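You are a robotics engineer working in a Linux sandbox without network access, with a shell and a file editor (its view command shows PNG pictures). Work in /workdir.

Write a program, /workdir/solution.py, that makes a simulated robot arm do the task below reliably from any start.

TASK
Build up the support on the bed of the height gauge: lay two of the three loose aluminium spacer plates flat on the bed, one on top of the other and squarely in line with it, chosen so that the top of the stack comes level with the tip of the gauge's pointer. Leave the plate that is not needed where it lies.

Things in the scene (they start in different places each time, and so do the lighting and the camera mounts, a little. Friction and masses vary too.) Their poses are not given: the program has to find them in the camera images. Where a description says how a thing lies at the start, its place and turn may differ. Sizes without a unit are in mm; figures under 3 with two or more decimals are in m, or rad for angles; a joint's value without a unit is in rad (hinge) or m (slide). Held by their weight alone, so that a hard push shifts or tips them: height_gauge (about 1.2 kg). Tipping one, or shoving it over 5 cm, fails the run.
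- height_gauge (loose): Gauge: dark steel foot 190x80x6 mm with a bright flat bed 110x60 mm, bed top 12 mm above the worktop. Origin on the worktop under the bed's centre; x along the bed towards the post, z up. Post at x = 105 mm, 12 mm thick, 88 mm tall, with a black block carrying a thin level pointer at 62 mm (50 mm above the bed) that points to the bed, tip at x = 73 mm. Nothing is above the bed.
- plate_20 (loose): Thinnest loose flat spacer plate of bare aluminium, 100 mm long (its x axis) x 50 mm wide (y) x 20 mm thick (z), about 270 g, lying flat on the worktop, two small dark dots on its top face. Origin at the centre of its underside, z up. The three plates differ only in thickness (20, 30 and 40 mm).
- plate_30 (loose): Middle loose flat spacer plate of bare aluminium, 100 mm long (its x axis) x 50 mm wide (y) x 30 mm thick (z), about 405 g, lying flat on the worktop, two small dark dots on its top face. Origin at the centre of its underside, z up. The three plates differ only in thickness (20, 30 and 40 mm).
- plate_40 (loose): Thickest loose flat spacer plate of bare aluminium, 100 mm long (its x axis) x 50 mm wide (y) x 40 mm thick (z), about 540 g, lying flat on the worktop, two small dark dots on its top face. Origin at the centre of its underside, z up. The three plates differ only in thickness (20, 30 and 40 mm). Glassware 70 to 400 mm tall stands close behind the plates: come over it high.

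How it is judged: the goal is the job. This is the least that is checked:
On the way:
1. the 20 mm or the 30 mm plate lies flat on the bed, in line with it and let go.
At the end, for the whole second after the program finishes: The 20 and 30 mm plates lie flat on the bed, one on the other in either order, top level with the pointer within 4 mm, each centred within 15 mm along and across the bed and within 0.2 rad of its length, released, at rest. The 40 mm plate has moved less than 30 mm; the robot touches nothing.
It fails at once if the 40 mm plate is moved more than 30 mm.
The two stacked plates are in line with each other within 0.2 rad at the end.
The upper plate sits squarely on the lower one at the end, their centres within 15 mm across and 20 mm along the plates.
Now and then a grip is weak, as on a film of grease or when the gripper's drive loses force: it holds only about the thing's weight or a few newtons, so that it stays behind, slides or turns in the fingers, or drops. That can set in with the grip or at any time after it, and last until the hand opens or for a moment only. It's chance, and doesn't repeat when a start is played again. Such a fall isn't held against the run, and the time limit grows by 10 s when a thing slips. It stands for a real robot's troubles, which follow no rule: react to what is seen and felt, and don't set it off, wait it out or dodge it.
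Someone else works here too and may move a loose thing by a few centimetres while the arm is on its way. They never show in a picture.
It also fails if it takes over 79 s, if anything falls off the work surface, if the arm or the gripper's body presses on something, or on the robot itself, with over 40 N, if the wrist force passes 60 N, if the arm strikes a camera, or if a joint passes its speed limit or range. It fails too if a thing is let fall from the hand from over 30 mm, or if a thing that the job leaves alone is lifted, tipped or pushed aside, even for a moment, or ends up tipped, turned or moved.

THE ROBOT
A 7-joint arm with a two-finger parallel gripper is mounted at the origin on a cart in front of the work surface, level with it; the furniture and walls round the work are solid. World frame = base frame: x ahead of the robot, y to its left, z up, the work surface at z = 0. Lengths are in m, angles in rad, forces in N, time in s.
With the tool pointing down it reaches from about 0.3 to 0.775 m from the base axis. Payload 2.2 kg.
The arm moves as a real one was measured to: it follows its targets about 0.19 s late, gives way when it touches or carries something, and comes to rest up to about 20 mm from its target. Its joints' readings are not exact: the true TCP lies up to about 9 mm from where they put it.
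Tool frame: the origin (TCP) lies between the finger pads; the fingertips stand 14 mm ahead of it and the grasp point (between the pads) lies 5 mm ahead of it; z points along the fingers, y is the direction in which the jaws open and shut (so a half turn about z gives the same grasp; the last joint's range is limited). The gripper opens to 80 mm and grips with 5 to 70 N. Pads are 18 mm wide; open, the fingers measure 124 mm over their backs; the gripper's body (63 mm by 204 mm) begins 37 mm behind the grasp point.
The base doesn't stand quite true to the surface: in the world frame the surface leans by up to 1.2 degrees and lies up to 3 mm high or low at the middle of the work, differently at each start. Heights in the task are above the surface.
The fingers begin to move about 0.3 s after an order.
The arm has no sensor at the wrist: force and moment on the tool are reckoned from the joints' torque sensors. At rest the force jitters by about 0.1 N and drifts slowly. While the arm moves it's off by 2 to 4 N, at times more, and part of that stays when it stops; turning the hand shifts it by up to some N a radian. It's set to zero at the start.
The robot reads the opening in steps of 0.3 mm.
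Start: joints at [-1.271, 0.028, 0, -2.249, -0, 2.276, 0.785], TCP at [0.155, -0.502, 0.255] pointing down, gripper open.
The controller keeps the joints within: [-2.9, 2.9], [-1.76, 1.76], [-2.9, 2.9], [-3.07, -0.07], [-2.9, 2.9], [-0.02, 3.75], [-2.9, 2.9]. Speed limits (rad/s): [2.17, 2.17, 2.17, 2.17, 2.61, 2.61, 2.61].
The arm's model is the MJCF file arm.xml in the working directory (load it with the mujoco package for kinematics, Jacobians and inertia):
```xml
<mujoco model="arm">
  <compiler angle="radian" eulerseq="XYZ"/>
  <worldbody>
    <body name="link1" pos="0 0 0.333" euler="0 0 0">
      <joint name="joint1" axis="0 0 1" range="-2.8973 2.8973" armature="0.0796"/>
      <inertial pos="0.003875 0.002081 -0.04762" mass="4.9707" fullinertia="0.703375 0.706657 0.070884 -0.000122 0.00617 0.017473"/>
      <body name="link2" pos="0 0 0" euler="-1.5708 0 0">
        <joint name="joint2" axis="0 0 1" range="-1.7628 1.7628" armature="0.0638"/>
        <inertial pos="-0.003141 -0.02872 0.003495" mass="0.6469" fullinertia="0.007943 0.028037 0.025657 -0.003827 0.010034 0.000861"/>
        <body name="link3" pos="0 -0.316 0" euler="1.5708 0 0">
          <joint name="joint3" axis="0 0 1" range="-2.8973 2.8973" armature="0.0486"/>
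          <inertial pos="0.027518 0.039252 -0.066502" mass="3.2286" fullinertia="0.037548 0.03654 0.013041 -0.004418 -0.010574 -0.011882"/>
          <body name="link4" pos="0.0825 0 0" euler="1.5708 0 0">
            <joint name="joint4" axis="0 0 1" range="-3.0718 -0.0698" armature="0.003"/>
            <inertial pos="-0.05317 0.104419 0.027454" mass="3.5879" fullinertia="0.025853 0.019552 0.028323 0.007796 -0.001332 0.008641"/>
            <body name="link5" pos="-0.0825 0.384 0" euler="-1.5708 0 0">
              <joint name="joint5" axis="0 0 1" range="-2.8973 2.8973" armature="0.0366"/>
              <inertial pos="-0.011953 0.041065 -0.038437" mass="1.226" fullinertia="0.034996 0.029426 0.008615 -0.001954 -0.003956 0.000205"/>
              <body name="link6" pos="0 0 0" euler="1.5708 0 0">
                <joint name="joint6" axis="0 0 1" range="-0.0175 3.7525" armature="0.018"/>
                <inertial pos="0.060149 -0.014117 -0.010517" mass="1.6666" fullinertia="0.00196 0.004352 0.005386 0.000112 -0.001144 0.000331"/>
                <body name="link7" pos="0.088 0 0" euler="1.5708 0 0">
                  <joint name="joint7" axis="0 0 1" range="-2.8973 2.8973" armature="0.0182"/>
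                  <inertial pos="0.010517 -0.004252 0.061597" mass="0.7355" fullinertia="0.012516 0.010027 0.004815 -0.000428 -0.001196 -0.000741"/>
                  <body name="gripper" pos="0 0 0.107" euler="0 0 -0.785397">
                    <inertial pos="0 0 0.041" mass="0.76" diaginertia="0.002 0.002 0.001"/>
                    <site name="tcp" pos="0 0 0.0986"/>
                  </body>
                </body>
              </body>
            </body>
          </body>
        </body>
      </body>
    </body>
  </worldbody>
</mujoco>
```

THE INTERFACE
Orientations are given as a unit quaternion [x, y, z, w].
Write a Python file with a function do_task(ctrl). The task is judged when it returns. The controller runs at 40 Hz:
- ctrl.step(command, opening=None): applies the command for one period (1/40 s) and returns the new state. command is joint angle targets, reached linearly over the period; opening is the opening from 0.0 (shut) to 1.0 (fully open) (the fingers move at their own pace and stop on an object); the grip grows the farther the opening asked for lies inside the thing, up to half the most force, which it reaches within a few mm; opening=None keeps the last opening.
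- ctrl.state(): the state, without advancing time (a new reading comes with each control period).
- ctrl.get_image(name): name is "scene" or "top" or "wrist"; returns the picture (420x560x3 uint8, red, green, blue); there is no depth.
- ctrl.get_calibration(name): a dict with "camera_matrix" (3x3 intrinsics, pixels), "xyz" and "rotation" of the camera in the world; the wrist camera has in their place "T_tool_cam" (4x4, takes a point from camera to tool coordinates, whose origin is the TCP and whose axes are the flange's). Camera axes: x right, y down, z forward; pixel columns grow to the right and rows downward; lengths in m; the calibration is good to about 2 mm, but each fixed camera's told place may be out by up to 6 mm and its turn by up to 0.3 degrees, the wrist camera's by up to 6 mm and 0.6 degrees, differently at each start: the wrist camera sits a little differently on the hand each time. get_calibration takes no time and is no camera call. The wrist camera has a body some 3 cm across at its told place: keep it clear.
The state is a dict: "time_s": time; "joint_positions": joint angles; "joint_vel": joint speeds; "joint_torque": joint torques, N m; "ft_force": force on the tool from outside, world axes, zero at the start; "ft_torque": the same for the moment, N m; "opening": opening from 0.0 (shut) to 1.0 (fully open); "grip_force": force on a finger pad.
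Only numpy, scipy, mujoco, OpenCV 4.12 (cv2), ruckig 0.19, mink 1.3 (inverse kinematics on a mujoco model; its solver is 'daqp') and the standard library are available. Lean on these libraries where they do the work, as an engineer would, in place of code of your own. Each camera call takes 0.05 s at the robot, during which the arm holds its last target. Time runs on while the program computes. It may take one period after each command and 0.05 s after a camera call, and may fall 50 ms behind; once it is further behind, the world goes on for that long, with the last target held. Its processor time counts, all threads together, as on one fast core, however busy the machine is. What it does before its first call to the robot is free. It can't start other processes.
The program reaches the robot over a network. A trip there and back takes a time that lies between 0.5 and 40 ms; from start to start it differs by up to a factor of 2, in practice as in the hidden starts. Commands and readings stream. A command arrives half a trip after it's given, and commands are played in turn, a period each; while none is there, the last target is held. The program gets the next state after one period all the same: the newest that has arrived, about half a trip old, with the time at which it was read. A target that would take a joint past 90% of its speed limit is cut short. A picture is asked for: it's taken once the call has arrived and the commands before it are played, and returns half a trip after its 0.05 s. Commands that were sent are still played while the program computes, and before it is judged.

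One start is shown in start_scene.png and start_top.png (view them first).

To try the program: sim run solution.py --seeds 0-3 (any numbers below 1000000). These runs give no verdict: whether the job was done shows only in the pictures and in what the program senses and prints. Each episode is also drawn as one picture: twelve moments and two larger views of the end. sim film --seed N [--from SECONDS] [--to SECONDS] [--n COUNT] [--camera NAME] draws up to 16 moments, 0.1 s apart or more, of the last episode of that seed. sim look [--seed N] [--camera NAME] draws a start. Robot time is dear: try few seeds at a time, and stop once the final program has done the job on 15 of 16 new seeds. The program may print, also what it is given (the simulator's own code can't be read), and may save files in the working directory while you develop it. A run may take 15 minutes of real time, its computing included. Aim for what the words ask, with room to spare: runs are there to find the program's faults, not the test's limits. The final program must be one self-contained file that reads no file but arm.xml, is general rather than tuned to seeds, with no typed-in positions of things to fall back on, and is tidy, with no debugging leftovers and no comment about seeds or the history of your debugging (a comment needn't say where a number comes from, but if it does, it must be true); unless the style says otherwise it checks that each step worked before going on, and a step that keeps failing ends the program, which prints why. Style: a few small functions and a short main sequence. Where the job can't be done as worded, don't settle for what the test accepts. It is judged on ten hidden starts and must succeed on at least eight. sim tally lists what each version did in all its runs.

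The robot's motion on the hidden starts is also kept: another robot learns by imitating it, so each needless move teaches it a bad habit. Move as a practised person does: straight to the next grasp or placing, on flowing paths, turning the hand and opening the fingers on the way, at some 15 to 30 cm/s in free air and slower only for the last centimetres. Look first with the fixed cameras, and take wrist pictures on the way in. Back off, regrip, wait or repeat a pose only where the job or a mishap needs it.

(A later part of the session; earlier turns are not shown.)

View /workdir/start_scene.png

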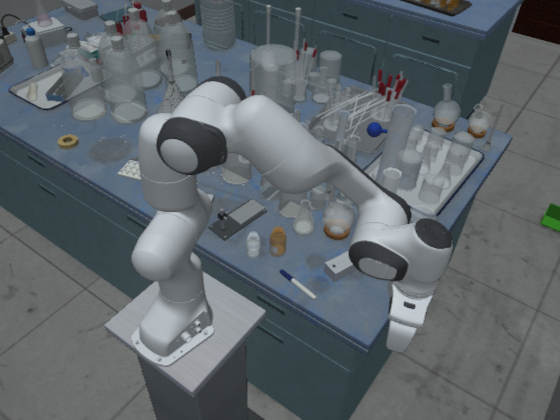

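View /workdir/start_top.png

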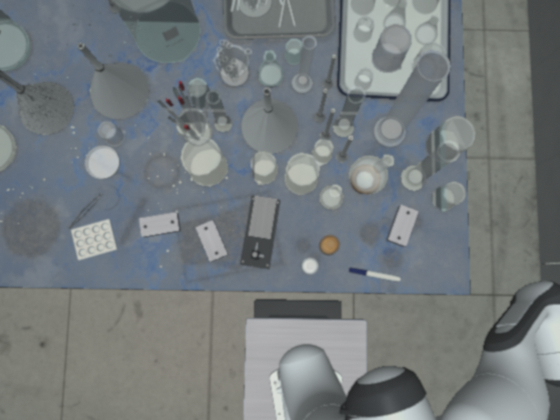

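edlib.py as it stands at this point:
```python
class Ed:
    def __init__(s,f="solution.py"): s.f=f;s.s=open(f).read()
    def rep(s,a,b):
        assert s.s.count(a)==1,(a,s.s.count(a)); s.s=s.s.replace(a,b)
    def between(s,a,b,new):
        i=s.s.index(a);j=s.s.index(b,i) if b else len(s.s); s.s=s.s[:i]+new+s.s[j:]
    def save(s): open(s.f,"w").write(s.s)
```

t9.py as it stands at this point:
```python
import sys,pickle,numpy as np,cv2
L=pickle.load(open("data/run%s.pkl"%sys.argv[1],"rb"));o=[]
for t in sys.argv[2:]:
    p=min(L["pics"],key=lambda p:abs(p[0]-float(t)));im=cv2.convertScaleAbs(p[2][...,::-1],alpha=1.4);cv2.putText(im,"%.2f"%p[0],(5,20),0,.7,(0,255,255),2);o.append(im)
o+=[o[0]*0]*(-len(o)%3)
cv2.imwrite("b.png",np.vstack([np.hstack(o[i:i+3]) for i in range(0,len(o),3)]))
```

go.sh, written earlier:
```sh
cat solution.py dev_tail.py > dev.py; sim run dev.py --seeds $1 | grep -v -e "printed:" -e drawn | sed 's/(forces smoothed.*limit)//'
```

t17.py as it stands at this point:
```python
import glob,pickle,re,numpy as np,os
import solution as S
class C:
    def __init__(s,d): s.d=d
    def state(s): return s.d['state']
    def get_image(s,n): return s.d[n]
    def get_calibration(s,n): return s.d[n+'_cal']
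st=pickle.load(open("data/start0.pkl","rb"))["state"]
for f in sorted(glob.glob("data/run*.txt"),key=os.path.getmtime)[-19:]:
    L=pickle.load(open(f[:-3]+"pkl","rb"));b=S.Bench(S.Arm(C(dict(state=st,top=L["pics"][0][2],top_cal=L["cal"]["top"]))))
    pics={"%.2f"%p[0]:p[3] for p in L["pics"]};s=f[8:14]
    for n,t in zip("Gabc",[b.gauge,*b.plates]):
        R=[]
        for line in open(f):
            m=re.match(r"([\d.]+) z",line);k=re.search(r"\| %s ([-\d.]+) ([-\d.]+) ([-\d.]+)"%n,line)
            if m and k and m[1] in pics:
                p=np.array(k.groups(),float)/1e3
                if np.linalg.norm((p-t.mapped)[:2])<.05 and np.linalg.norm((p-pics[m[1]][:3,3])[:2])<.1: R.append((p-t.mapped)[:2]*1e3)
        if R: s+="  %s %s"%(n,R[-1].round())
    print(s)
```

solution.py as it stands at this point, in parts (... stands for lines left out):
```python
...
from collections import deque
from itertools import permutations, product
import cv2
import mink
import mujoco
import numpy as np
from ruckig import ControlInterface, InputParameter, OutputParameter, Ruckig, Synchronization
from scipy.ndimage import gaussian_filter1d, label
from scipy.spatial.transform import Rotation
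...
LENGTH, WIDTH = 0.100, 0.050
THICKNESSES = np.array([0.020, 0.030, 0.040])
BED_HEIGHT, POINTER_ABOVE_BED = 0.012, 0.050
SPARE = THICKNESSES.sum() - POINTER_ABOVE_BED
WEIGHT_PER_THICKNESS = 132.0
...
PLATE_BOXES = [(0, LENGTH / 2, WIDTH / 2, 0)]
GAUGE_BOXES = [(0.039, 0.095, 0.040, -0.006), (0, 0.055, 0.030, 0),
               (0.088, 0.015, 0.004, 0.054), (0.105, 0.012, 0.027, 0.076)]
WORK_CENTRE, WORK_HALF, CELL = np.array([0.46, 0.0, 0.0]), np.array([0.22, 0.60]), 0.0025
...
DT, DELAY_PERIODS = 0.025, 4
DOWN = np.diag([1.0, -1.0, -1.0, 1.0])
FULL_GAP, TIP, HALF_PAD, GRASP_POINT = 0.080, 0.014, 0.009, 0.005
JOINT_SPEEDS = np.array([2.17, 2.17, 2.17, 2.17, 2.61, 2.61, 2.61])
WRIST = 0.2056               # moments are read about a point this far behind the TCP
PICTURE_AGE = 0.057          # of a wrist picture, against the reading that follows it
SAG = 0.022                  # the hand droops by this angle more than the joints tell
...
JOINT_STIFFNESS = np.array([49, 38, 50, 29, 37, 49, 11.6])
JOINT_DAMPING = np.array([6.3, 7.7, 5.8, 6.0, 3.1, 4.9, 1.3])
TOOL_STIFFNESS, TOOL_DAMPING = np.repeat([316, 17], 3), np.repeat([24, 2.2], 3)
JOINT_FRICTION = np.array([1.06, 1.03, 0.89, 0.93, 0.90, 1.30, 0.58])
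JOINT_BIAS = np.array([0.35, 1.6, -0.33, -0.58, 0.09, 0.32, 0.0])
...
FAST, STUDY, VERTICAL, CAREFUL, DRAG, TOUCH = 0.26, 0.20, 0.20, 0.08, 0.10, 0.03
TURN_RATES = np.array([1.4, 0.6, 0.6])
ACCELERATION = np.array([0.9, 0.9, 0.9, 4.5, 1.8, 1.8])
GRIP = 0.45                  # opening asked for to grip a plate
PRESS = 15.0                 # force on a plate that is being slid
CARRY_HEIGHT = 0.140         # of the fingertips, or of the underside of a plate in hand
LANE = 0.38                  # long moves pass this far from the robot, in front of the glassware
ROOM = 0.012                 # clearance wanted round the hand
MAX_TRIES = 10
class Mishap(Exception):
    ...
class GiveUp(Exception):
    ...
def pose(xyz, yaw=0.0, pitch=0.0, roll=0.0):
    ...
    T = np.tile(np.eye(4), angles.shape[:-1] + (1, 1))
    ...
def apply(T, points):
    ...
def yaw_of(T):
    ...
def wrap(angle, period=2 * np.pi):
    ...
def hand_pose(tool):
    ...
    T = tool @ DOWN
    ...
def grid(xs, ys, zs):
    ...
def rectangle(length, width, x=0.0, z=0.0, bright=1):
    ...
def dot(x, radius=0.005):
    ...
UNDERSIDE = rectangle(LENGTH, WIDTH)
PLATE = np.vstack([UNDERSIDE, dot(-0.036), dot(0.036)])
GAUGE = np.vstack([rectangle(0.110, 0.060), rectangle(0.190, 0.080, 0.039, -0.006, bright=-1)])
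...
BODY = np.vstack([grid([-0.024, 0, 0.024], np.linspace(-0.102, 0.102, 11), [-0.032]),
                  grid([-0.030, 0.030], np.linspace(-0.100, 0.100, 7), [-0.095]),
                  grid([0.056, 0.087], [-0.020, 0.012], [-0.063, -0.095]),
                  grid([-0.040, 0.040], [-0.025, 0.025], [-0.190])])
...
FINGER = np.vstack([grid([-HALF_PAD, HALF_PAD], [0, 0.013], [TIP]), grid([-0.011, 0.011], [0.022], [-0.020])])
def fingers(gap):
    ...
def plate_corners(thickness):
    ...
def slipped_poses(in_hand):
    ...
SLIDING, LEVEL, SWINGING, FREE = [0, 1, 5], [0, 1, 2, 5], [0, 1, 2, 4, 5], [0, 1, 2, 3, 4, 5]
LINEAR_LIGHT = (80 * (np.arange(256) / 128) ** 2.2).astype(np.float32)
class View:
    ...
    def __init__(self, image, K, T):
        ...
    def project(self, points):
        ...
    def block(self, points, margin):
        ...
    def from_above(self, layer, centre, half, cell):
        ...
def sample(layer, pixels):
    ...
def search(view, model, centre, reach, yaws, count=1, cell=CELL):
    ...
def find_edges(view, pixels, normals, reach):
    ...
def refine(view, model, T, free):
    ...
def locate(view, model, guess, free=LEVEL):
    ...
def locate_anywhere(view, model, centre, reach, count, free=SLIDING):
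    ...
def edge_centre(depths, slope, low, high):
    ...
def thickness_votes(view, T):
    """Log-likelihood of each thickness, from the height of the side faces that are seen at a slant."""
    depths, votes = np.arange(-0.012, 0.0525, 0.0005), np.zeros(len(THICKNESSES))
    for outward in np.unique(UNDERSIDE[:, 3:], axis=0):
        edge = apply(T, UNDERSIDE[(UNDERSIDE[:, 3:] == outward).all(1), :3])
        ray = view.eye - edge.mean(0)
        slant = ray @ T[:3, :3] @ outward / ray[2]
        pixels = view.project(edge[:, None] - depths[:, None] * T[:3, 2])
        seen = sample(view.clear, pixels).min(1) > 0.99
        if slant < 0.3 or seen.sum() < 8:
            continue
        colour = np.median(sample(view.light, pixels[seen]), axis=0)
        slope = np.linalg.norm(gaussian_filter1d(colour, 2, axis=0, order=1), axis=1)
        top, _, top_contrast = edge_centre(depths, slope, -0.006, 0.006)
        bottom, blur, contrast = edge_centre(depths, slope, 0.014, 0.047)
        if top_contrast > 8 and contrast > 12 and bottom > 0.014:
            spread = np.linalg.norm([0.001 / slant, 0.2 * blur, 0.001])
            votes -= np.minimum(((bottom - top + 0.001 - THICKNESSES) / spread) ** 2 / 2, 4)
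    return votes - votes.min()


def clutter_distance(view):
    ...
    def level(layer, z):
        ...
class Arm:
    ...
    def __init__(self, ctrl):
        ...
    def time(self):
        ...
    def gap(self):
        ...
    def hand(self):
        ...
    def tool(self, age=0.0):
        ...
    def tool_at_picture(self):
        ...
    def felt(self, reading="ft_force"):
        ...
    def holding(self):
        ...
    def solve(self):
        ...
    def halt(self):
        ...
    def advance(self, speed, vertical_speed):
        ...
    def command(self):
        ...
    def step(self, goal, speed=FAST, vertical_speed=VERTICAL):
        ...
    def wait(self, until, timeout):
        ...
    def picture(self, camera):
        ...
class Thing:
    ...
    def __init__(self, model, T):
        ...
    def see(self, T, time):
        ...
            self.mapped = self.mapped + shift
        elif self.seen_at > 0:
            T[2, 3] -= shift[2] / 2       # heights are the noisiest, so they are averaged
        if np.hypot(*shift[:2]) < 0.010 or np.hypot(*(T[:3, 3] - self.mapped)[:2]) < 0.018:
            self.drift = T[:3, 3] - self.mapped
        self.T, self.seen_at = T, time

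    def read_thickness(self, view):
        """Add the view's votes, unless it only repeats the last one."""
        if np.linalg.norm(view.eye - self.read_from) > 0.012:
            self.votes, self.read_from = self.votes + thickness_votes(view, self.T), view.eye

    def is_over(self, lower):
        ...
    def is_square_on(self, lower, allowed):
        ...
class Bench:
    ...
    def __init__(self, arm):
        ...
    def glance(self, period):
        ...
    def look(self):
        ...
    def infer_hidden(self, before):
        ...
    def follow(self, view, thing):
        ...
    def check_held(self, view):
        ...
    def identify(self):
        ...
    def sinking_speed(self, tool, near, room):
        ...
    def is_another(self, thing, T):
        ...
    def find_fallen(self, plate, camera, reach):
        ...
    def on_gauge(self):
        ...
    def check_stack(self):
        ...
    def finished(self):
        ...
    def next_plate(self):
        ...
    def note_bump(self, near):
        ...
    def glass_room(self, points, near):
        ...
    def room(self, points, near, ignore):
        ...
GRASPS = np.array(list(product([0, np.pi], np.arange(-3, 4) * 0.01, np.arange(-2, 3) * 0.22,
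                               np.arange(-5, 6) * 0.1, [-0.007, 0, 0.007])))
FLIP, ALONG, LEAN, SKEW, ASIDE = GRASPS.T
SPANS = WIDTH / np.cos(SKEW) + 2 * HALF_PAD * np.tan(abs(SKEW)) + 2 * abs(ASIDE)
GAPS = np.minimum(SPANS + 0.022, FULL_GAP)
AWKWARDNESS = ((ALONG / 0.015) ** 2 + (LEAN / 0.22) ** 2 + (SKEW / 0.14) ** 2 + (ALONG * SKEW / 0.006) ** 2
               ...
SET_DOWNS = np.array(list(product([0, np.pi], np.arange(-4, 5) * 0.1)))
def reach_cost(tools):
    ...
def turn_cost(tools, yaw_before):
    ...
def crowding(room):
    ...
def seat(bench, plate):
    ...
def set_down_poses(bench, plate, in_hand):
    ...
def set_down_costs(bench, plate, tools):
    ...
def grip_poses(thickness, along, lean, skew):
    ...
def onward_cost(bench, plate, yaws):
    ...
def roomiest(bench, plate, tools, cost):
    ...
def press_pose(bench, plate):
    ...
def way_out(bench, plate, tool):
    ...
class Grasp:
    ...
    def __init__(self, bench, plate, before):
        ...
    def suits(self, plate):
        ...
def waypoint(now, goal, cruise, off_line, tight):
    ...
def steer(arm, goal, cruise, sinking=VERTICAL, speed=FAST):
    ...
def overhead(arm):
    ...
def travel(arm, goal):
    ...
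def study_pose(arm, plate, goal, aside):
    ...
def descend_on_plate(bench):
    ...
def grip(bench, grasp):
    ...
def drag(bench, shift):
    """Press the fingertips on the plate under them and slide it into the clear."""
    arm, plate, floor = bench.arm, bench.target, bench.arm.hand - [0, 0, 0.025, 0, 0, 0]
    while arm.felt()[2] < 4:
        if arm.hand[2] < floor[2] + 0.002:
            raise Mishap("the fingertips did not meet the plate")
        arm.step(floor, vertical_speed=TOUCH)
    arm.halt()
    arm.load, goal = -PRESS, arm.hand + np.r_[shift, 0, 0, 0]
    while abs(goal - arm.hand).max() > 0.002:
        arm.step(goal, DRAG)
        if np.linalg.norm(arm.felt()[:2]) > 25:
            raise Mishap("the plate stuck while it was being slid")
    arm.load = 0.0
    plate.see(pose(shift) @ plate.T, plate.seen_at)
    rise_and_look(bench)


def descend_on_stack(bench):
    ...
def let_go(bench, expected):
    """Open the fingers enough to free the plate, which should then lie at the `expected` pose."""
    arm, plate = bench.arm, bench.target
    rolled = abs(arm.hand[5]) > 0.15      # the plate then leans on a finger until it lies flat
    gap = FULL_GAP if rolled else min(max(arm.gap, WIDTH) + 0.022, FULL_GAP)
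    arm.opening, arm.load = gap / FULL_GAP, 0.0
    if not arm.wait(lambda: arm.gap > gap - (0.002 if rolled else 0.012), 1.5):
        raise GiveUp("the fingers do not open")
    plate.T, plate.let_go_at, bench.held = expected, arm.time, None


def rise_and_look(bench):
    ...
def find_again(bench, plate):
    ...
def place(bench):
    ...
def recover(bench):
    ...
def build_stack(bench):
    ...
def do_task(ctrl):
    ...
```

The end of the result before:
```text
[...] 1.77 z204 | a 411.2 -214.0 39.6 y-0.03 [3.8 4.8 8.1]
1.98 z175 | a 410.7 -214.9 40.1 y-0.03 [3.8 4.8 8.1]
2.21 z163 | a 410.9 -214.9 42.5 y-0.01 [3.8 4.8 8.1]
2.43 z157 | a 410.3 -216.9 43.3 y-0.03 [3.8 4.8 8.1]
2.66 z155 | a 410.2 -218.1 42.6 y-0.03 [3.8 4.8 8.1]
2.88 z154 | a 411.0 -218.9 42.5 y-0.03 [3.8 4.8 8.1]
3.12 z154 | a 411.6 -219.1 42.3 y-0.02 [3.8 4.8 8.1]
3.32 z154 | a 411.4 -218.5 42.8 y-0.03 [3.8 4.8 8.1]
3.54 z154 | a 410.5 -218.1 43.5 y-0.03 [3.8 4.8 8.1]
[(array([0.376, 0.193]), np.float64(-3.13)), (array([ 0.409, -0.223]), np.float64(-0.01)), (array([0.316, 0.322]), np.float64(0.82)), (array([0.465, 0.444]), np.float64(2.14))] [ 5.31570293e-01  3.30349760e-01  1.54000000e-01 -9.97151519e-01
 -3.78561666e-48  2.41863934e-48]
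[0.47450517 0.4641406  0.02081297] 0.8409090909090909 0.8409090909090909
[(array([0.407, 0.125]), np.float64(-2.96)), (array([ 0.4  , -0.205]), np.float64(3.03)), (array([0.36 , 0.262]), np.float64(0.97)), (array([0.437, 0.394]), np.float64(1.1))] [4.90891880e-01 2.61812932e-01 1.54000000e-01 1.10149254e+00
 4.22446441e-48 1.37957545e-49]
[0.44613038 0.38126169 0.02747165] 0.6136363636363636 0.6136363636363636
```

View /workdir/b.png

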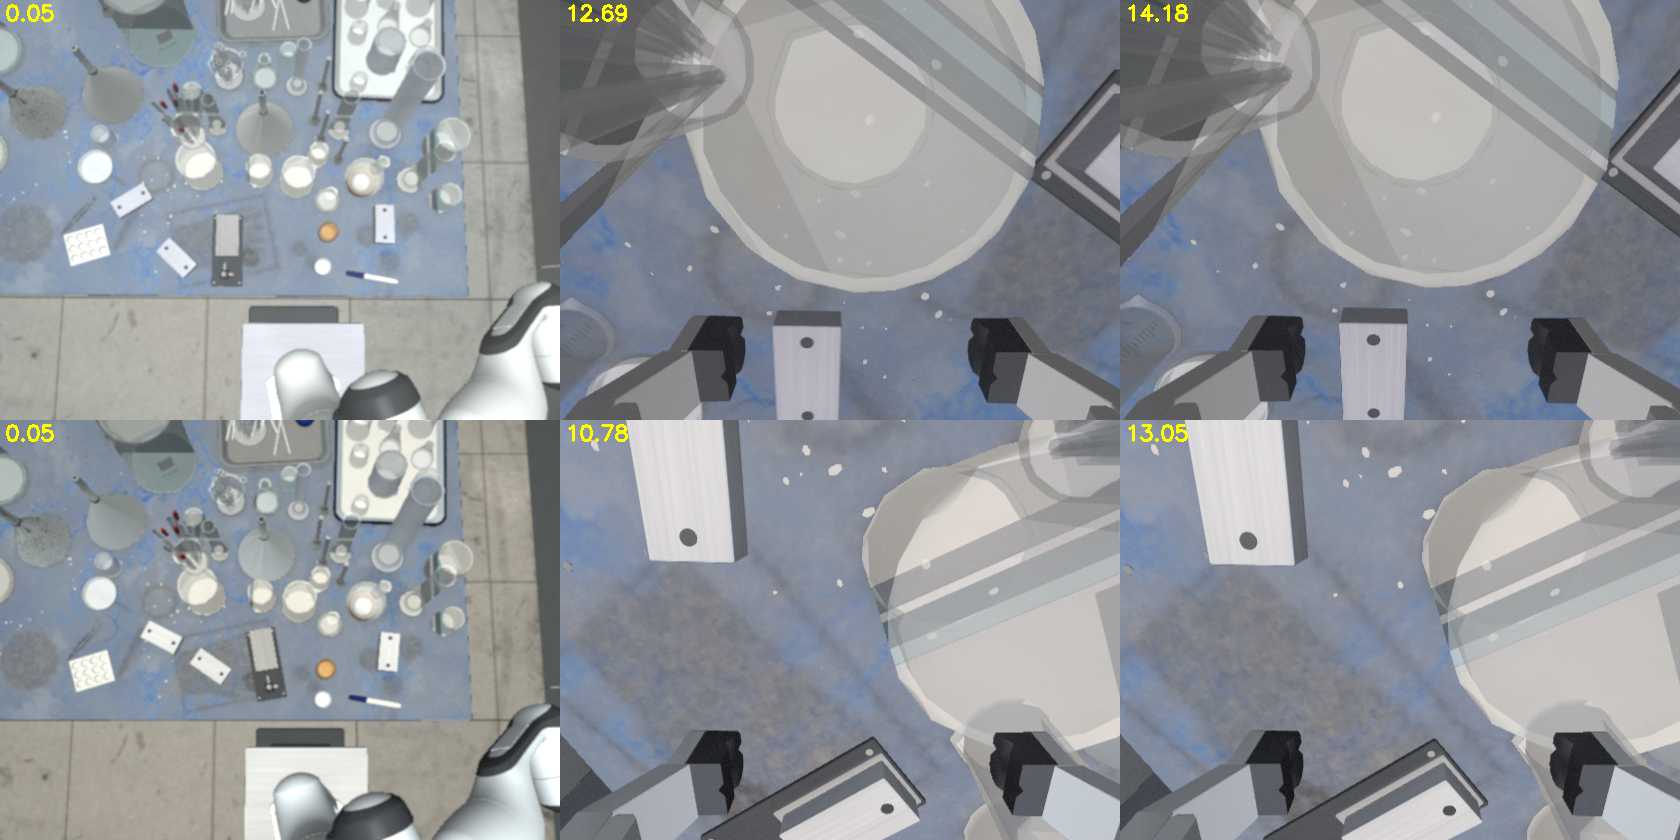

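```bash
cd /workdir && python - <<'E'
from edlib import Ed
e=Ed()
e.rep('''    def read_thickness''','''    def put(self, T):
        """Take the pose at which the robot expects to have left it."""
        self.T, self.mapped = T, T[:3, 3] - self.drift

    def read_thickness''')
e.rep("plate.see(pose(shift) @ plate.T, plate.seen_at)","plate.put(pose(shift) @ plate.T)")
e.rep("    plate.T, plate.let_go_at, bench.held = expected, arm.time, None\n","    plate.put(expected)\n    plate.let_go_at, bench.held = arm.time, None\n")
e.save()
E
python t9.py 254001 1.02 1.22 1.57 1.77 1.98 2.43; cat > t21.py <<'E'
import glob,pickle,re,sys,numpy as np,os
import solution as S
from scipy.ndimage import gaussian_filter1d
np.set_printoptions(precision=3,suppress=True)
R=[]
for f in sorted(glob.glob("data/run*.txt"),key=os.path.getmtime)[-33:]:
    L=pickle.load(open(f[:-3]+"pkl","rb"));cal=L["cal"]["wrist"];pics={"%.2f"%p[0]:p for p in L["pics"]};txt=open(f).read()
    V={n:[0,0,0] for n in "abc"}
    for n,v in re.findall(r"\| ([abc]) [^|\[]*\[([^\]]*)\]",txt): V[n]=[float(x) for x in v.split()]
    sc={o:sum(V[n][k] for n,k in zip("abc",o)) for o in S.permutations(range(3))};best=dict(zip("abc",max(sc,key=sc.get)));last={n:[0,0,0] for n in "abc"}
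    for line in txt.split("\n"):
        m=re.match(r"([\d.]+) z",line)
        if not m or m[1] not in pics: continue
        p=pics[m[1]]
        for n,x,y,z,w,v in re.findall(r"\| ([abc]) ([-\d.]+) ([-\d.]+) ([-\d.]+) y([-\d.]+) \[([^\]]*)\]",line):
            v=[float(q) for q in v.split()];ch=v!=last[n];last[n]=v
            if not ch: continue
            view=S.View(p[2],cal["camera_matrix"],p[3]@cal["T_tool_cam"]);view.clear[385:]=0
            for g in S.fingers(p[4]*.08): view.block(S.apply(p[3],np.vstack([g,g-[0,0,.015]])),12)
            T=S.refine(view,S.PLATE,S.pose(np.array([x,y,z],float)/1e3,float(w)),S.LEVEL)[0];depths=np.arange(-0.012,0.0525,0.0005);U=S.UNDERSIDE
            for o in np.unique(U[:,3:],axis=0):
                edge=S.apply(T,U[(U[:,3:]==o).all(1),:3]);ray=view.eye-edge.mean(0);sl=ray@T[:3,:3]@o/ray[2]
                px=view.project(edge[:,None]-depths[:,None]*T[:3,2]);seen=S.sample(view.clear,px).min(1)>.99
                if sl<.3 or seen.sum()<8: continue
                col=np.median(S.sample(view.light,px[seen]),axis=0);slope=np.linalg.norm(gaussian_filter1d(col,2,axis=0,order=1),axis=1)
                top,_,tc=S.edge_centre(depths,slope,-.006,.006);b,bl,c=S.edge_centre(depths,slope,.014,.047)
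                if tc>8 and c>12 and b>.014:
                    err=(b-top+.001-S.THICKNESSES[best[n]])*1e3;R.append(err)
                    if abs(err)>3.5: print(f[8:14],m[1],n,"true",S.THICKNESSES[best[n]],"err %.1f slant %.2f blur %.1f contrast %.0f/%.0f top %.1f dist %.2f n %d"%(err,sl,bl*1e3,tc,c,top*1e3,np.linalg.norm(ray),seen.sum()))
print(len(R),np.percentile(R,[1,5,25,50,75,95,99]))
E
OMP_NUM_THREADS=1 python t21.py
```

View /workdir/b.png

```text
235524 10.41 a true 0.04 err -3.9 slant 0.42 blur 9.5 contrast 203/63 top -0.4 dist 0.20 n 12
252418 6.46 a true 0.04 err -3.7 slant 0.49 blur 3.5 contrast 134/35 top 0.9 dist 0.22 n 20
252418 8.69 a true 0.04 err -4.5 slant 0.37 blur 4.5 contrast 196/55 top 0.7 dist 0.20 n 20
252418 11.56 a true 0.04 err 4.2 slant 0.37 blur 3.5 contrast 151/34 top 0.1 dist 0.18 n 20
268108 2.46 b true 0.04 err -6.2 slant 0.41 blur 15.5 contrast 167/50 top -2.9 dist 0.25 n 14
252629 0.74 a true 0.04 err -5.1 slant 1.12 blur 11.5 contrast 187/36 top -2.7 dist 0.39 n 10
289868 10.45 a true 0.04 err -18.1 slant 3.46 blur 3.5 contrast 60/13 top 0.3 dist 0.61 n 11
262909 11.05 b true 0.04 err -4.1 slant 0.37 blur 8.5 contrast 151/51 top 0.3 dist 0.24 n 9
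265694 6.14 c true 0.02 err 16.7 slant 0.50 blur 4.0 contrast 170/109 top -0.7 dist 0.25 n 12
267268 2.46 b true 0.03 err 3.7 slant 0.37 blur 4.0 contrast 176/54 top -0.3 dist 0.27 n 12
254001 1.57 a true 0.04 err -7.6 slant 0.59 blur 10.5 contrast 167/36 top -0.9 dist 0.31 n 20
254001 1.77 a true 0.04 err -17.7 slant 0.34 blur 6.0 contrast 141/17 top 0.6 dist 0.28 n 20
295 [-6.269 -3.084 -0.726  0.029  0.816  1.915  2.998]
```

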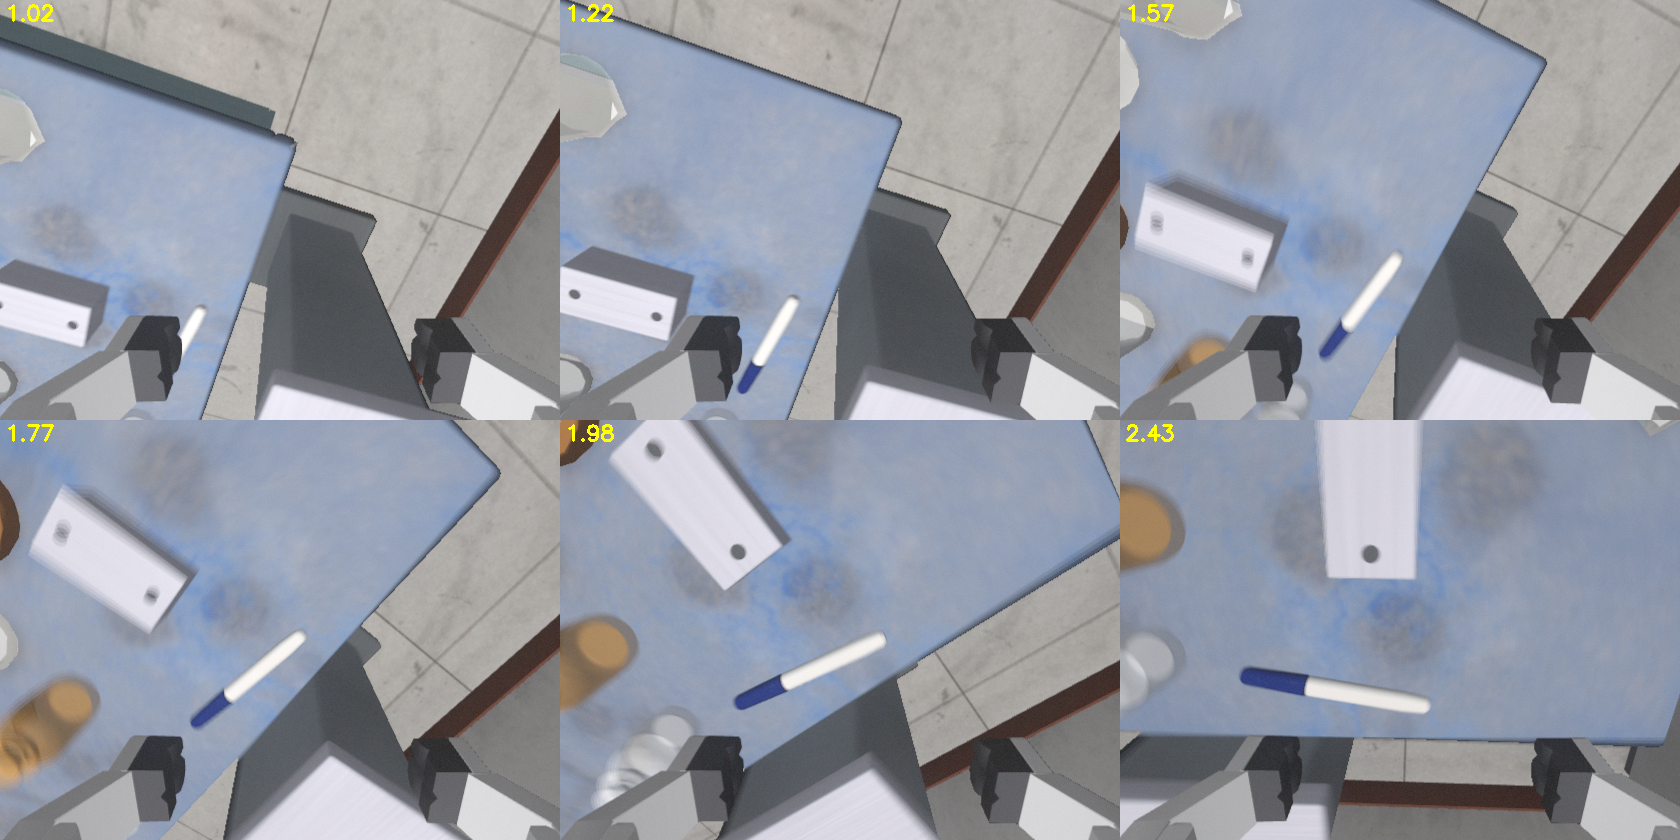

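```bash
cd /workdir && sed -i 's/top,_,tc=/top,tb,tc=/; s/R.append(err)/R.append((err,tb*1e3,bl*1e3,c,sl))/; s/blur %.1f contrast/blur %.1f-%.1f contrast/; s/(err,sl,bl\*1e3,/(err,sl,tb*1e3,bl*1e3,/; $d' t21.py && cat >> t21.py <<'E'
R=np.array(R)
for j,B in((1,[0,3,4,6,8,10,13,16,50]),(3,[0,20,25,30,40,60,500])):
  for a,b in zip(B,B[1:]):
    k=(R[:,j]>=a)&(R[:,j]<b)
    if k.any(): print(j,a,b,k.sum(),"mean %.1f sd %.1f max %.1f"%(R[k,0].mean(),R[k,0].std(),abs(R[k,0]).max()))
E
OMP_NUM_THREADS=1 python t21.py
```

```text
235524 10.41 a true 0.04 err -3.9 slant 0.42 blur 9.0-9.5 contrast 203/63 top -0.4 dist 0.20 n 12
252418 6.46 a true 0.04 err -3.7 slant 0.49 blur 3.0-3.5 contrast 134/35 top 0.9 dist 0.22 n 20
252418 8.69 a true 0.04 err -4.5 slant 0.37 blur 3.5-4.5 contrast 196/55 top 0.7 dist 0.20 n 20
252418 11.56 a true 0.04 err 4.2 slant 0.37 blur 3.0-3.5 contrast 151/34 top 0.1 dist 0.18 n 20
268108 2.46 b true 0.04 err -6.2 slant 0.41 blur 14.5-15.5 contrast 167/50 top -2.9 dist 0.25 n 14
252629 0.74 a true 0.04 err -5.1 slant 1.12 blur 10.0-11.5 contrast 187/36 top -2.7 dist 0.39 n 10
289868 10.45 a true 0.04 err -18.1 slant 3.46 blur 3.5-3.5 contrast 60/13 top 0.3 dist 0.61 n 11
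262909 11.05 b true 0.04 err -4.1 slant 0.37 blur 7.5-8.5 contrast 151/51 top 0.3 dist 0.24 n 9
265694 6.14 c true 0.02 err 16.7 slant 0.50 blur 9.5-4.0 contrast 170/109 top -0.7 dist 0.25 n 12
267268 2.46 b true 0.03 err 3.7 slant 0.37 blur 5.5-4.0 contrast 176/54 top -0.3 dist 0.27 n 12
254001 1.57 a true 0.04 err -7.6 slant 0.59 blur 18.5-10.5 contrast 167/36 top -0.9 dist 0.31 n 20
254001 1.77 a true 0.04 err -17.7 slant 0.34 blur 22.0-6.0 contrast 141/17 top 0.6 dist 0.28 n 20
1 0 3 4 mean -2.2 sd 1.2 max 3.2
1 3 4 96 mean -0.1 sd 2.2 max 18.1
1 4 6 104 mean 0.4 sd 1.0 max 3.7
1 6 8 32 mean -0.3 sd 1.7 max 4.1
1 8 10 20 mean 0.1 sd 4.2 max 16.7
1 10 13 27 mean -0.7 sd 1.6 max 5.1
1 13 16 9 mean -1.9 sd 1.8 max 6.2
1 16 50 3 mean -9.5 sd 6.1 max 17.7
3 0 20 23 mean -1.3 sd 5.2 max 18.1
3 20 25 24 mean 0.3 sd 0.8 max 1.6
3 25 30 30 mean 0.1 sd 1.0 max 2.2
3 30 40 61 mean -0.2 sd 1.9 max 7.6
3 40 60 101 mean -0.4 sd 1.6 max 6.2
3 60 500 56 mean 0.4 sd 2.5 max 16.7
```

```bash
cd /workdir && python - <<'E'
from edlib import Ed
e=Ed()
e.rep("if slant < 0.3 or seen.sum() < 8:","if not 0.3 < slant < 2.5 or seen.sum() < 8:")
e.rep("top, _, top_contrast","top, top_blur, top_contrast")
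e.rep("if top_contrast > 8 and contrast > 12 and bottom > 0.014:","if top_contrast > 8 and top_blur < 0.013 and contrast > 12 and bottom > 0.014:")
e.rep("the side faces that are seen at a slant.","the side faces that show sharply at a slant.")
e.save()
E
awk 'length>120 {print FNR}' solution.py; bash go.sh 100,103,104,105
```

```text
seed 100: ran (17.6 s, 0.19 s of it while the program computed)
  peaks : {'wrist_N': 9.16, 'joint_speed': 0.66}
      0.1 grasp a t30 [ 0.   -0.01  0.   -0.1   0.  ] v0.12 cpu 32 
      0.4 grasp a t30 [ 0.   -0.01  0.   -0.1   0.  ] v0.12 cpu 44 
      0.9 grasp a t30 [ 0.   -0.01  0.   -0.1   0.  ] v0.14 cpu 40 
      1.1 grasp b t25 [0. 0. 0. 0. 0.] v0.20 cpu 54 
      3.3 grasp b t25 [0. 0. 0. 0. 0.] v0.20 cpu 28 
      9.0 grasp c t25 [3.142 0.    0.    0.1   0.   ] v0.20 cpu 67 
      10.1 grasp c t25 [3.142 0.    0.    0.1   0.   ] v0.20 cpu 72 
    Done: both plates lie squarely on the bed.
      final: ['25: -0.4 -0.5 28.6 y-0.01', '25: -3.7 -1.3 52.3 y-0.00'] [[0.0, 0.0, 7.9], [0.0, 0.0, 0.0], [4.0, 0.4, 0.0]]
      log 254001
seed 103: ran (18.45 s, 0.3 s of it while the program computed)
  peaks : {'wrist_N': 7.62, 'joint_speed': 0.64}; upsets: ['plate_20 was moved 18 mm at 2.9 s']
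      0.1 grasp a t30 [ 3.142 -0.01   0.     0.     0.   ] v0.20 cpu 34 
      0.4 grasp a t30 [ 3.142 -0.01   0.     0.     0.   ] v0.20 cpu 44 
      0.7 grasp a t30 [ 3.142 -0.01   0.     0.     0.   ] v0.20 cpu 60 
      0.9 grasp b t25 [ 0.   -0.01  0.    0.    0.  ] v0.20 cpu 32 
      3.1 grasp b t25 [ 0.   -0.01  0.    0.    0.  ] v0.20 cpu 48 
      9.0 grasp c t25 [ 0.     0.01   0.     0.    -0.007] v0.11 cpu 80 
      10.0 grasp c t25 [ 0.     0.01   0.     0.    -0.007] v0.11 cpu 32 
    Done: both plates lie squarely on the bed.
      final: ['25: -2.2 2.2 18.4 y-0.00', '25: -2.1 -1.2 47.4 y0.01'] [[0.0, 0.0, 15.9], [0.0, 0.0, 0.0], [0.0, 0.0, 0.0]]
      log 242750
seed 104: ran (15.43 s, 0.19 s of it while the program computed)
  peaks : {'wrist_N': 7.51, 'joint_speed': 0.63}
      0.1 grasp c t30 [3.142 0.    0.    0.    0.   ] v0.20 cpu 68 
      0.4 grasp c t30 [3.142 0.    0.    0.    0.   ] v0.20 cpu 68 
      1.4 grasp c t20 [3.142 0.    0.    0.    0.   ] v0.20 cpu 68 
      8.0 grasp b t30 [0. 0. 0. 0. 0.] v0.12 cpu 40 
    Done: both plates lie squarely on the bed.
      final: ['30: -1.9 -0.1 49.0 y-0.01', '20: -1.2 3.2 17.6 y0.00'] [[0.0, 0.0, 4.0], [0.0, 8.0, 0.0], [12.0, 0.0, 0.0]]
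      log 257279
seed 105: ran (20.65 s, 0.17 s of it while the program computed)
  peaks : {'wrist_N': 6.59, 'joint_speed': 0.75}; upsets: ['plate_20 was moved 29 mm at 6.6 s']
      0.1 grasp c t30 [ 0.    -0.01  -0.22  -0.1   -0.007] v0.11 cpu 73 
      0.7 grasp c t30 [ 0.    -0.01  -0.22  -0.1   -0.007] v0.10 cpu 76 
      10.5 grasp b t20 [ 3.142  0.01   0.    -0.1    0.   ] v0.12 cpu 44 
    Done: both plates lie squarely on the bed.
      final: ['20: -2.0 -0.7 47.5 y-0.01', '30: -3.4 -1.8 26.2 y-0.00'] [[0.0, 0.0, 35.0], [15.9, 0.0, 0.0], [0.0, 16.0, 0.0]]
      log 270466
4 run
```

```bash
cd /workdir && md5sum solution.py; for s in 200-203 204-207; do sim run solution.py --seeds $s | sed 's/(forces smoothed.*limit)//' | grep -v -e printed: -e drawn | tee o.txt; grep -q -e Stopping -e stopped o.txt && break; done
```

```text
7b3999fa9e7322556ee9e3218fa53535  solution.py
seed 200: ran (17.7 s, 0.17 s of it while the program computed)
  peaks : {'wrist_N': 7.4, 'joint_speed': 0.65}
    Done: both plates lie squarely on the bed.
seed 201: ran (16.6 s, 0.1 s of it while the program computed)
  peaks : {'wrist_N': 10.88, 'joint_speed': 0.71}
    Done: both plates lie squarely on the bed.
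seed 202: ran (17.83 s, 0.09 s of it while the program computed)
  peaks : {'wrist_N': 6.17, 'joint_speed': 0.77}
    Done: both plates lie squarely on the bed.
seed 203: ran (19.62 s, 0.27 s of it while the program computed)
  peaks : {'wrist_N': 8.86, 'joint_speed': 0.74}; upsets: ['plate_20 was moved 23 mm at 2.3 s']
    Done: both plates lie squarely on the bed.
4 run
seed 204: ran (17.51 s, 0.37 s of it while the program computed)
  peaks : {'wrist_N': 8.03, 'joint_speed': 0.67}
    Done: both plates lie squarely on the bed.
seed 205: ran (19.27 s, 0.28 s of it while the program computed)
  peaks : {'wrist_N': 8.66, 'joint_speed': 0.48}; upsets: ['plate_20 was moved 21 mm at 1.2 s']
    Done: both plates lie squarely on the bed.
seed 206: ran (19.07 s, 0.37 s of it while the program computed)
  peaks : {'wrist_N': 7.81, 'joint_speed': 0.64}; upsets: ['plate_20 was moved 22 mm at 3.6 s']
    Done: both plates lie squarely on the bed.
seed 207: ran (19.35 s, 0.33 s of it while the program computed)
  peaks : {'wrist_N': 7.7, 'joint_speed': 0.58}; upsets: ['plate_20 was moved 16 mm at 3.6 s']
    Done: both plates lie squarely on the bed.
4 run
```

```bash
cd /workdir && for s in 208-211 212-215; do sim run solution.py --seeds $s | sed 's/(forces smoothed.*limit)//' | grep -v -e printed: -e drawn | tee o.txt; done; python - <<'E'
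import cv2,glob,os,numpy as np
o=[]
for k in range(200,216):
    im=cv2.imread(max(glob.glob('pics/film_*_%d.png'%k),key=os.path.getmtime))[675:]
    a=cv2.resize(im[:,:600],(440,330),interpolation=cv2.INTER_AREA);cv2.putText(a,str(k),(5,320),0,.8,(0,255,255),2);o.append(a)
cv2.imwrite("b.png",np.vstack([np.hstack(o[i:i+4]) for i in range(0,16,4)]))
E
```

View /workdir/b.png

```text
seed 208: ran (20.0 s, 0.15 s of it while the program computed)
  peaks : {'wrist_N': 17.03, 'joint_speed': 0.64}
    Done: both plates lie squarely on the bed.
seed 209: ran (18.72 s, 0.18 s of it while the program computed)
  peaks : {'wrist_N': 18.94, 'joint_speed': 0.63}
    Done: both plates lie squarely on the bed.
seed 210: ran (17.53 s, 0.18 s of it while the program computed)
  peaks : {'wrist_N': 7.22, 'joint_speed': 0.64}; upsets: ['plate_20 was moved 23 mm at 1.0 s']
    Done: both plates lie squarely on the bed.
seed 211: ran (20.64 s, 0.15 s of it while the program computed)
  peaks : {'wrist_N': 10.81, 'joint_speed': 0.66}; upsets: ['plate_20 was moved 22 mm at 6.9 s']
    Done: both plates lie squarely on the bed.
4 run
seed 212: ran (21.74 s, 0.24 s of it while the program computed)
  peaks : {'wrist_N': 6.68, 'joint_speed': 0.7}
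    At 5.7 s the plate slipped from the fingers.
    Done: both plates lie squarely on the bed.
seed 213: ran (16.73 s, 0.15 s of it while the program computed)
  peaks : {'wrist_N': 7.73, 'joint_speed': 0.56}
    Done: both plates lie squarely on the bed.
seed 214: ran (17.52 s, 0.17 s of it while the program computed)
  peaks : {'wrist_N': 6.76, 'joint_speed': 0.4}; upsets: ['plate_20 was moved 24 mm at 5.8 s']
    Done: both plates lie squarely on the bed.
seed 215: ran (17.52 s, 0.1 s of it while the program computed)
  peaks : {'wrist_N': 6.83, 'joint_speed': 0.66}; upsets: ['plate_20 was moved 25 mm at 2.4 s']
    Done: both plates lie squarely on the bed.
4 run
```

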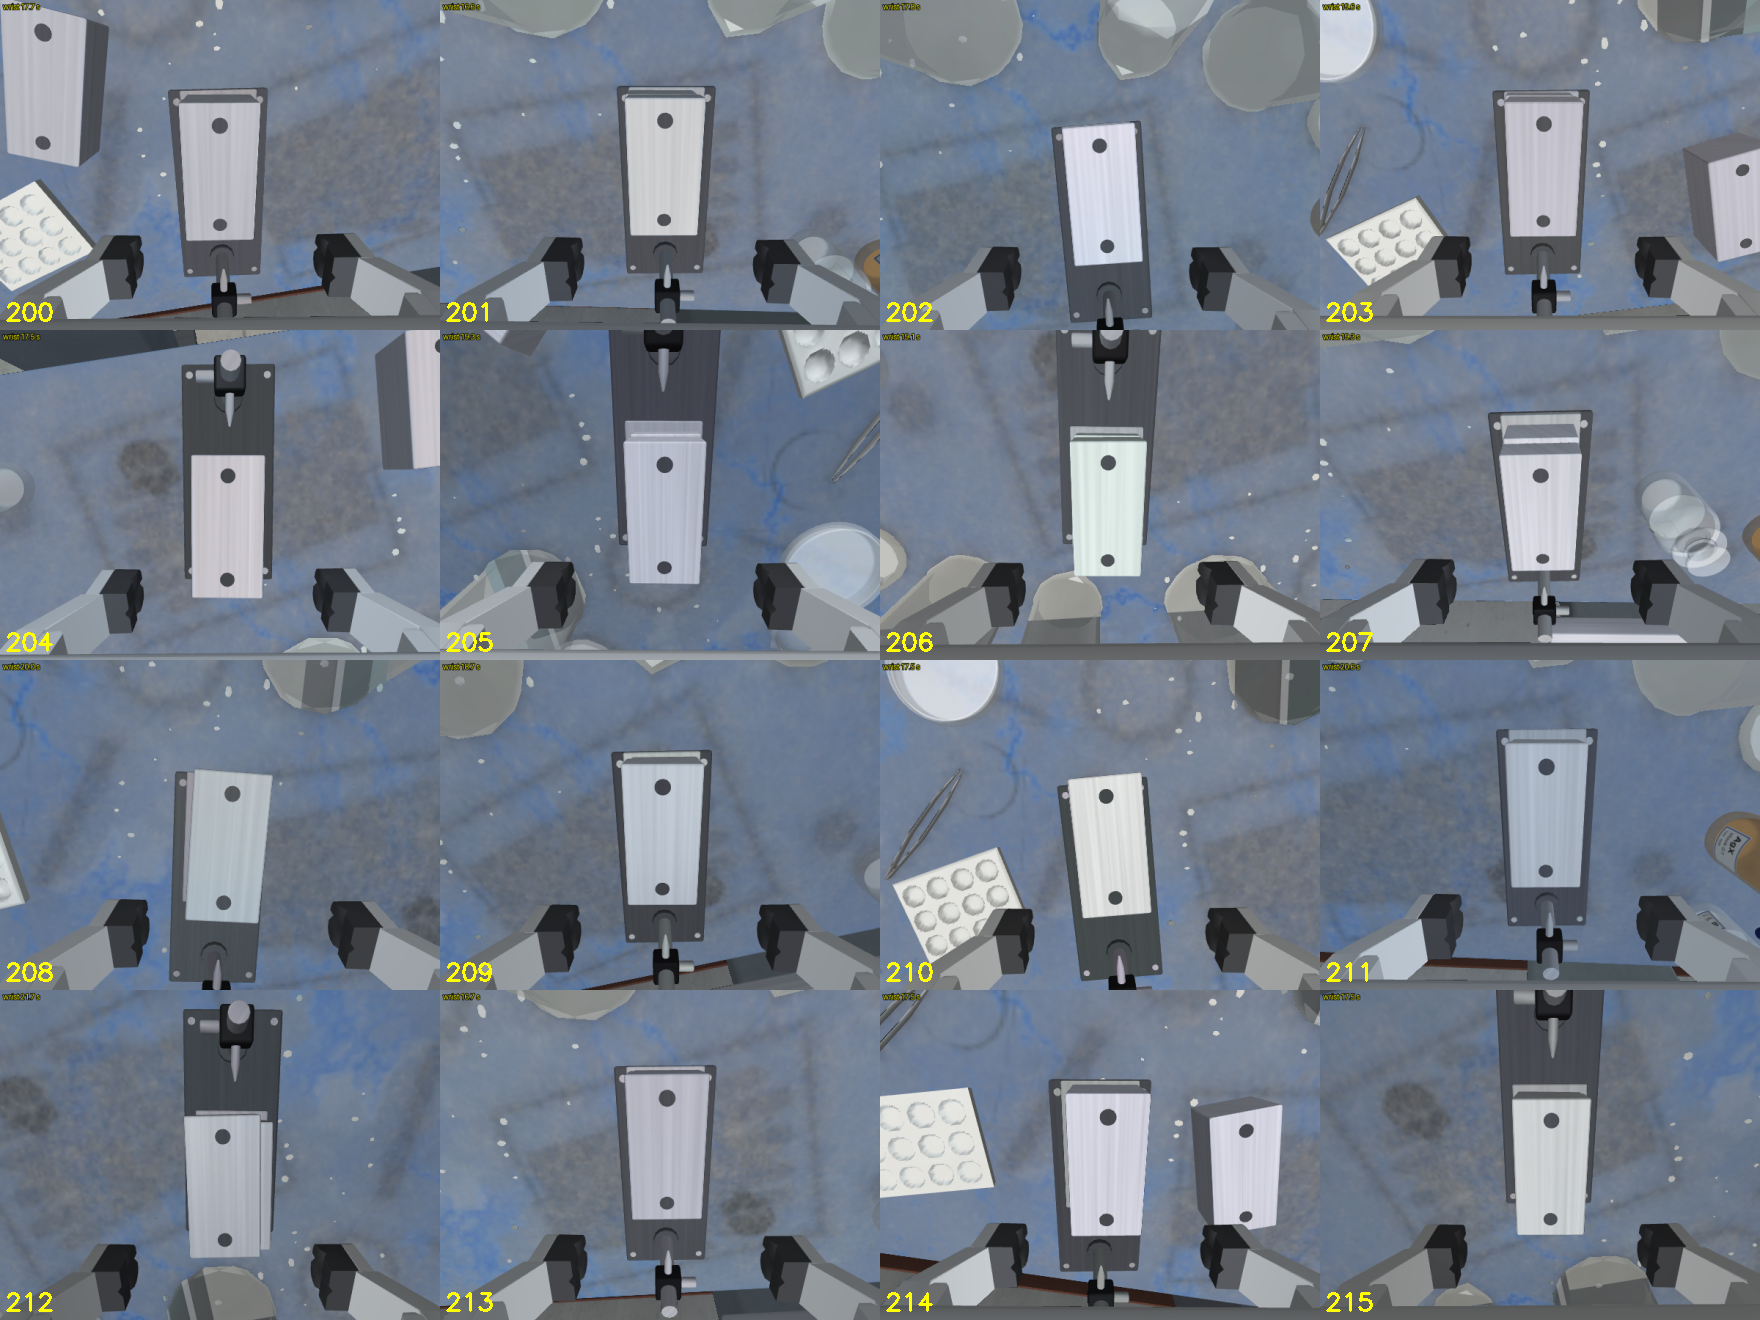

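```bash
cd /workdir && sim tally | tail -14; md5sum solution.py; grep -n -i -e seed -e debug -e "open(" solution.py; python - <<'E'
import cv2,glob,os,numpy as np
im=cv2.imread(max(glob.glob('pics/film_*_212.png'),key=os.path.getmtime));cv2.imwrite("a.png",cv2.resize(im[675:,:600],None,fx=2,fy=2,interpolation=cv2.INTER_CUBIC))
E
sim film --seed 212 --from 4.6 --to 12.1 --n 16 --camera wrist
```

View /workdir/a.png

```text
versions 1-11: 49 runs
version 12, dev.py: 4 runs, on seeds 26,29-31; peak wrist force 14 N, highest fall 2 mm, largest shift of a thing to be left alone 0 mm
version 13, dev.py: 4 runs, on seeds 32-35; peak wrist force 19 N, highest fall 0 mm, largest shift of a thing to be left alone 0 mm
version 14, dev2.py: 1 runs, on seeds 36; peak wrist force 22 N, highest fall 73 mm, largest shift of a thing to be left alone 2 mm
version 15, dev2.py: 3 runs, on seeds 37-39; peak wrist force 67 N, highest fall 90 mm, largest shift of a thing to be left alone 3 mm
version 16, dev.py: 4 runs, on seeds 40-43; peak wrist force 12 N, highest fall 0 mm, largest shift of a thing to be left alone 0 mm
version 17, dev.py: 3 runs, on seeds 9,30,41; peak wrist force 20 N, highest fall 1 mm, largest shift of a thing to be left alone 0 mm
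version 18, dev.py: 8 runs, on seeds 44-51; peak wrist force 9 N, highest fall 3 mm, largest shift of a thing to be left alone 0 mm
version 19, dev.py: 4 runs, on seeds 51-54; peak wrist force 17 N, highest fall 0 mm, largest shift of a thing to be left alone 0 mm
version 20, solution.py: 4 runs, on seeds 100-103; peak wrist force 18 N, highest fall 0 mm, largest shift of a thing to be left alone 0 mm
version 21, dev.py: 2 runs, on seeds 100,103; peak wrist force 8 N, highest fall 0 mm, largest shift of a thing to be left alone 0 mm
version 22, dev.py: 4 runs, on seeds 100,103-105; peak wrist force 9 N, highest fall 1 mm, largest shift of a thing to be left alone 0 mm
version 23, solution.py as it stands: 16 runs, on seeds 200-215; peak wrist force 19 N, highest fall 2 mm, largest shift of a thing to be left alone 0 mm
7b3999fa9e7322556ee9e3218fa53535  solution.py
picture: /workdir/pics/part_3_212.png
```

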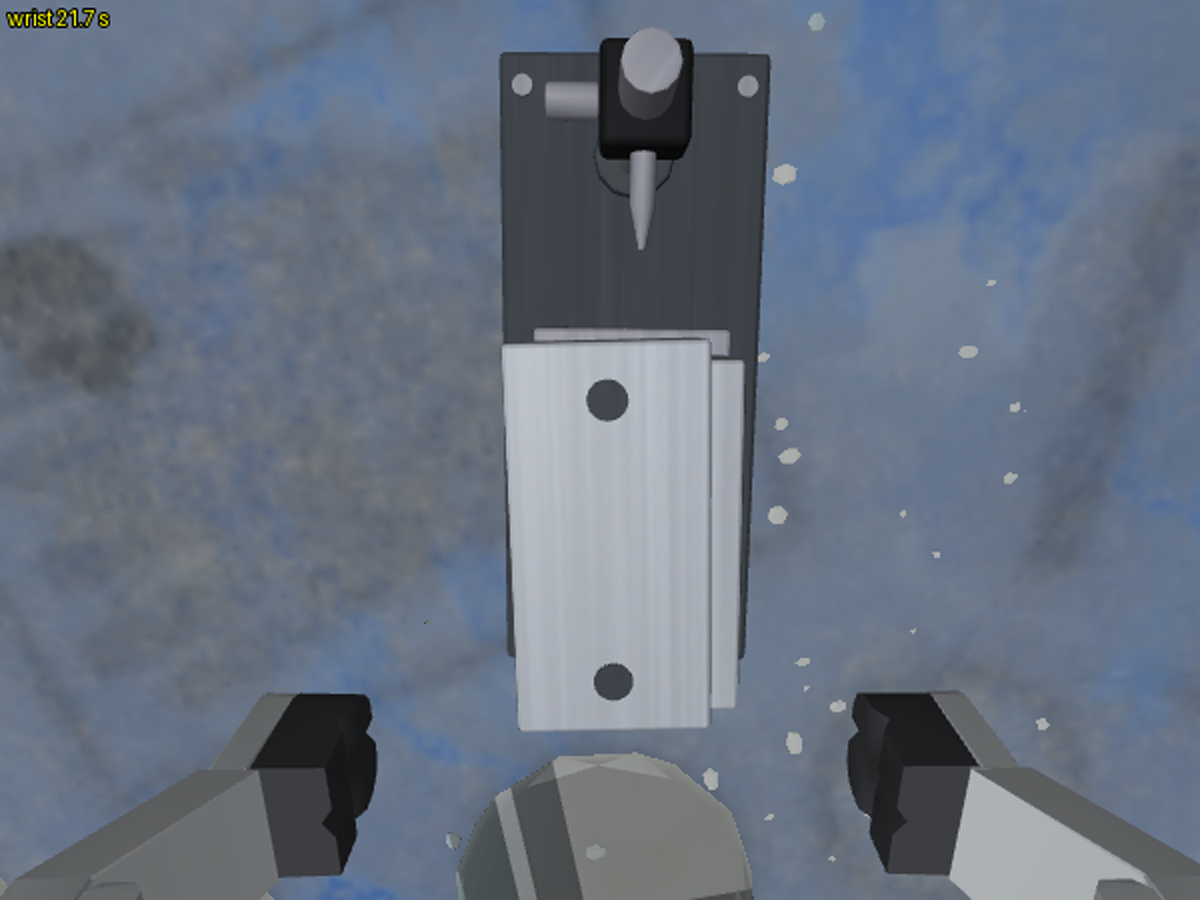

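View /workdir/pics/part_3_212.png

```bash
cd /workdir && sim film --seed 212 --from 16.5 --to 21.5 --n 12 --camera wrist; wc -l solution.py
```

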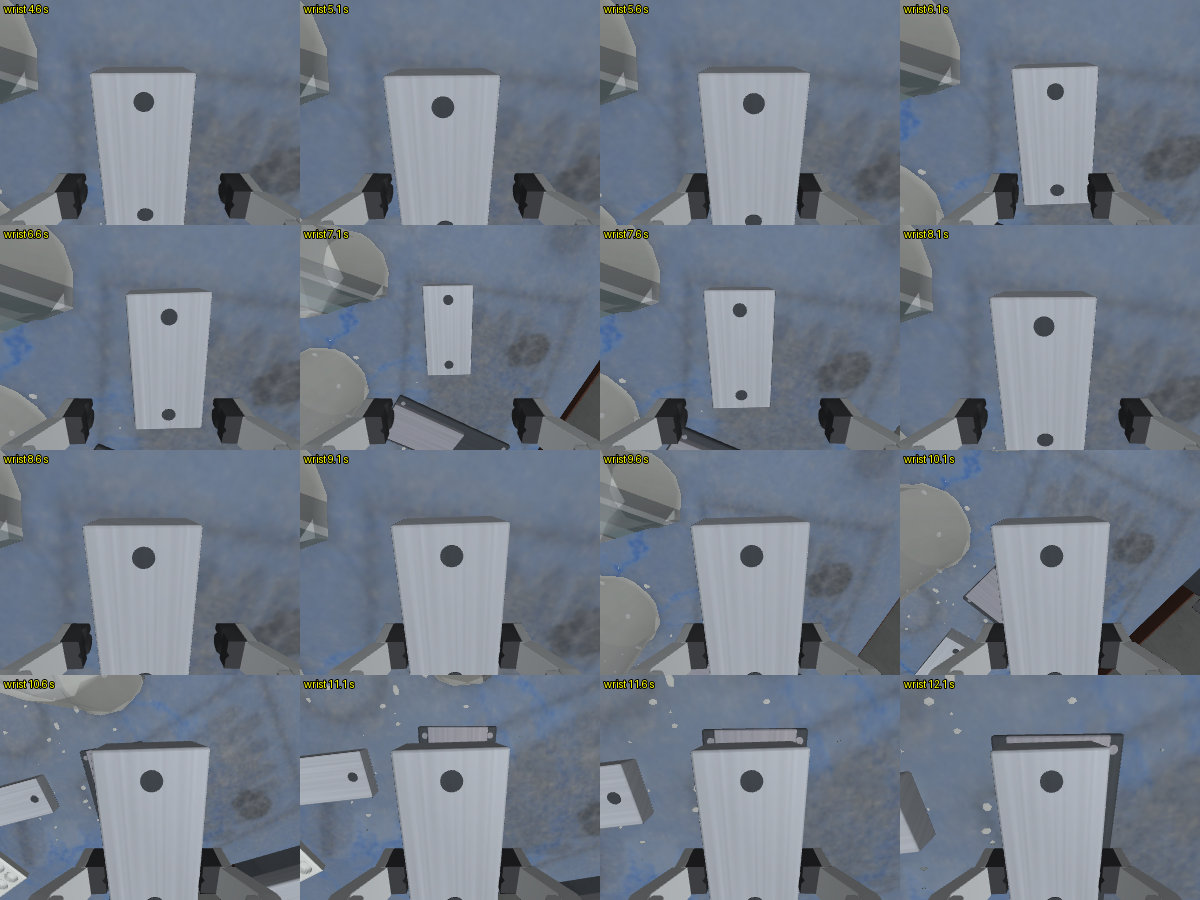

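```text
picture: /workdir/pics/part_4_212.png
1037 solution.py
```

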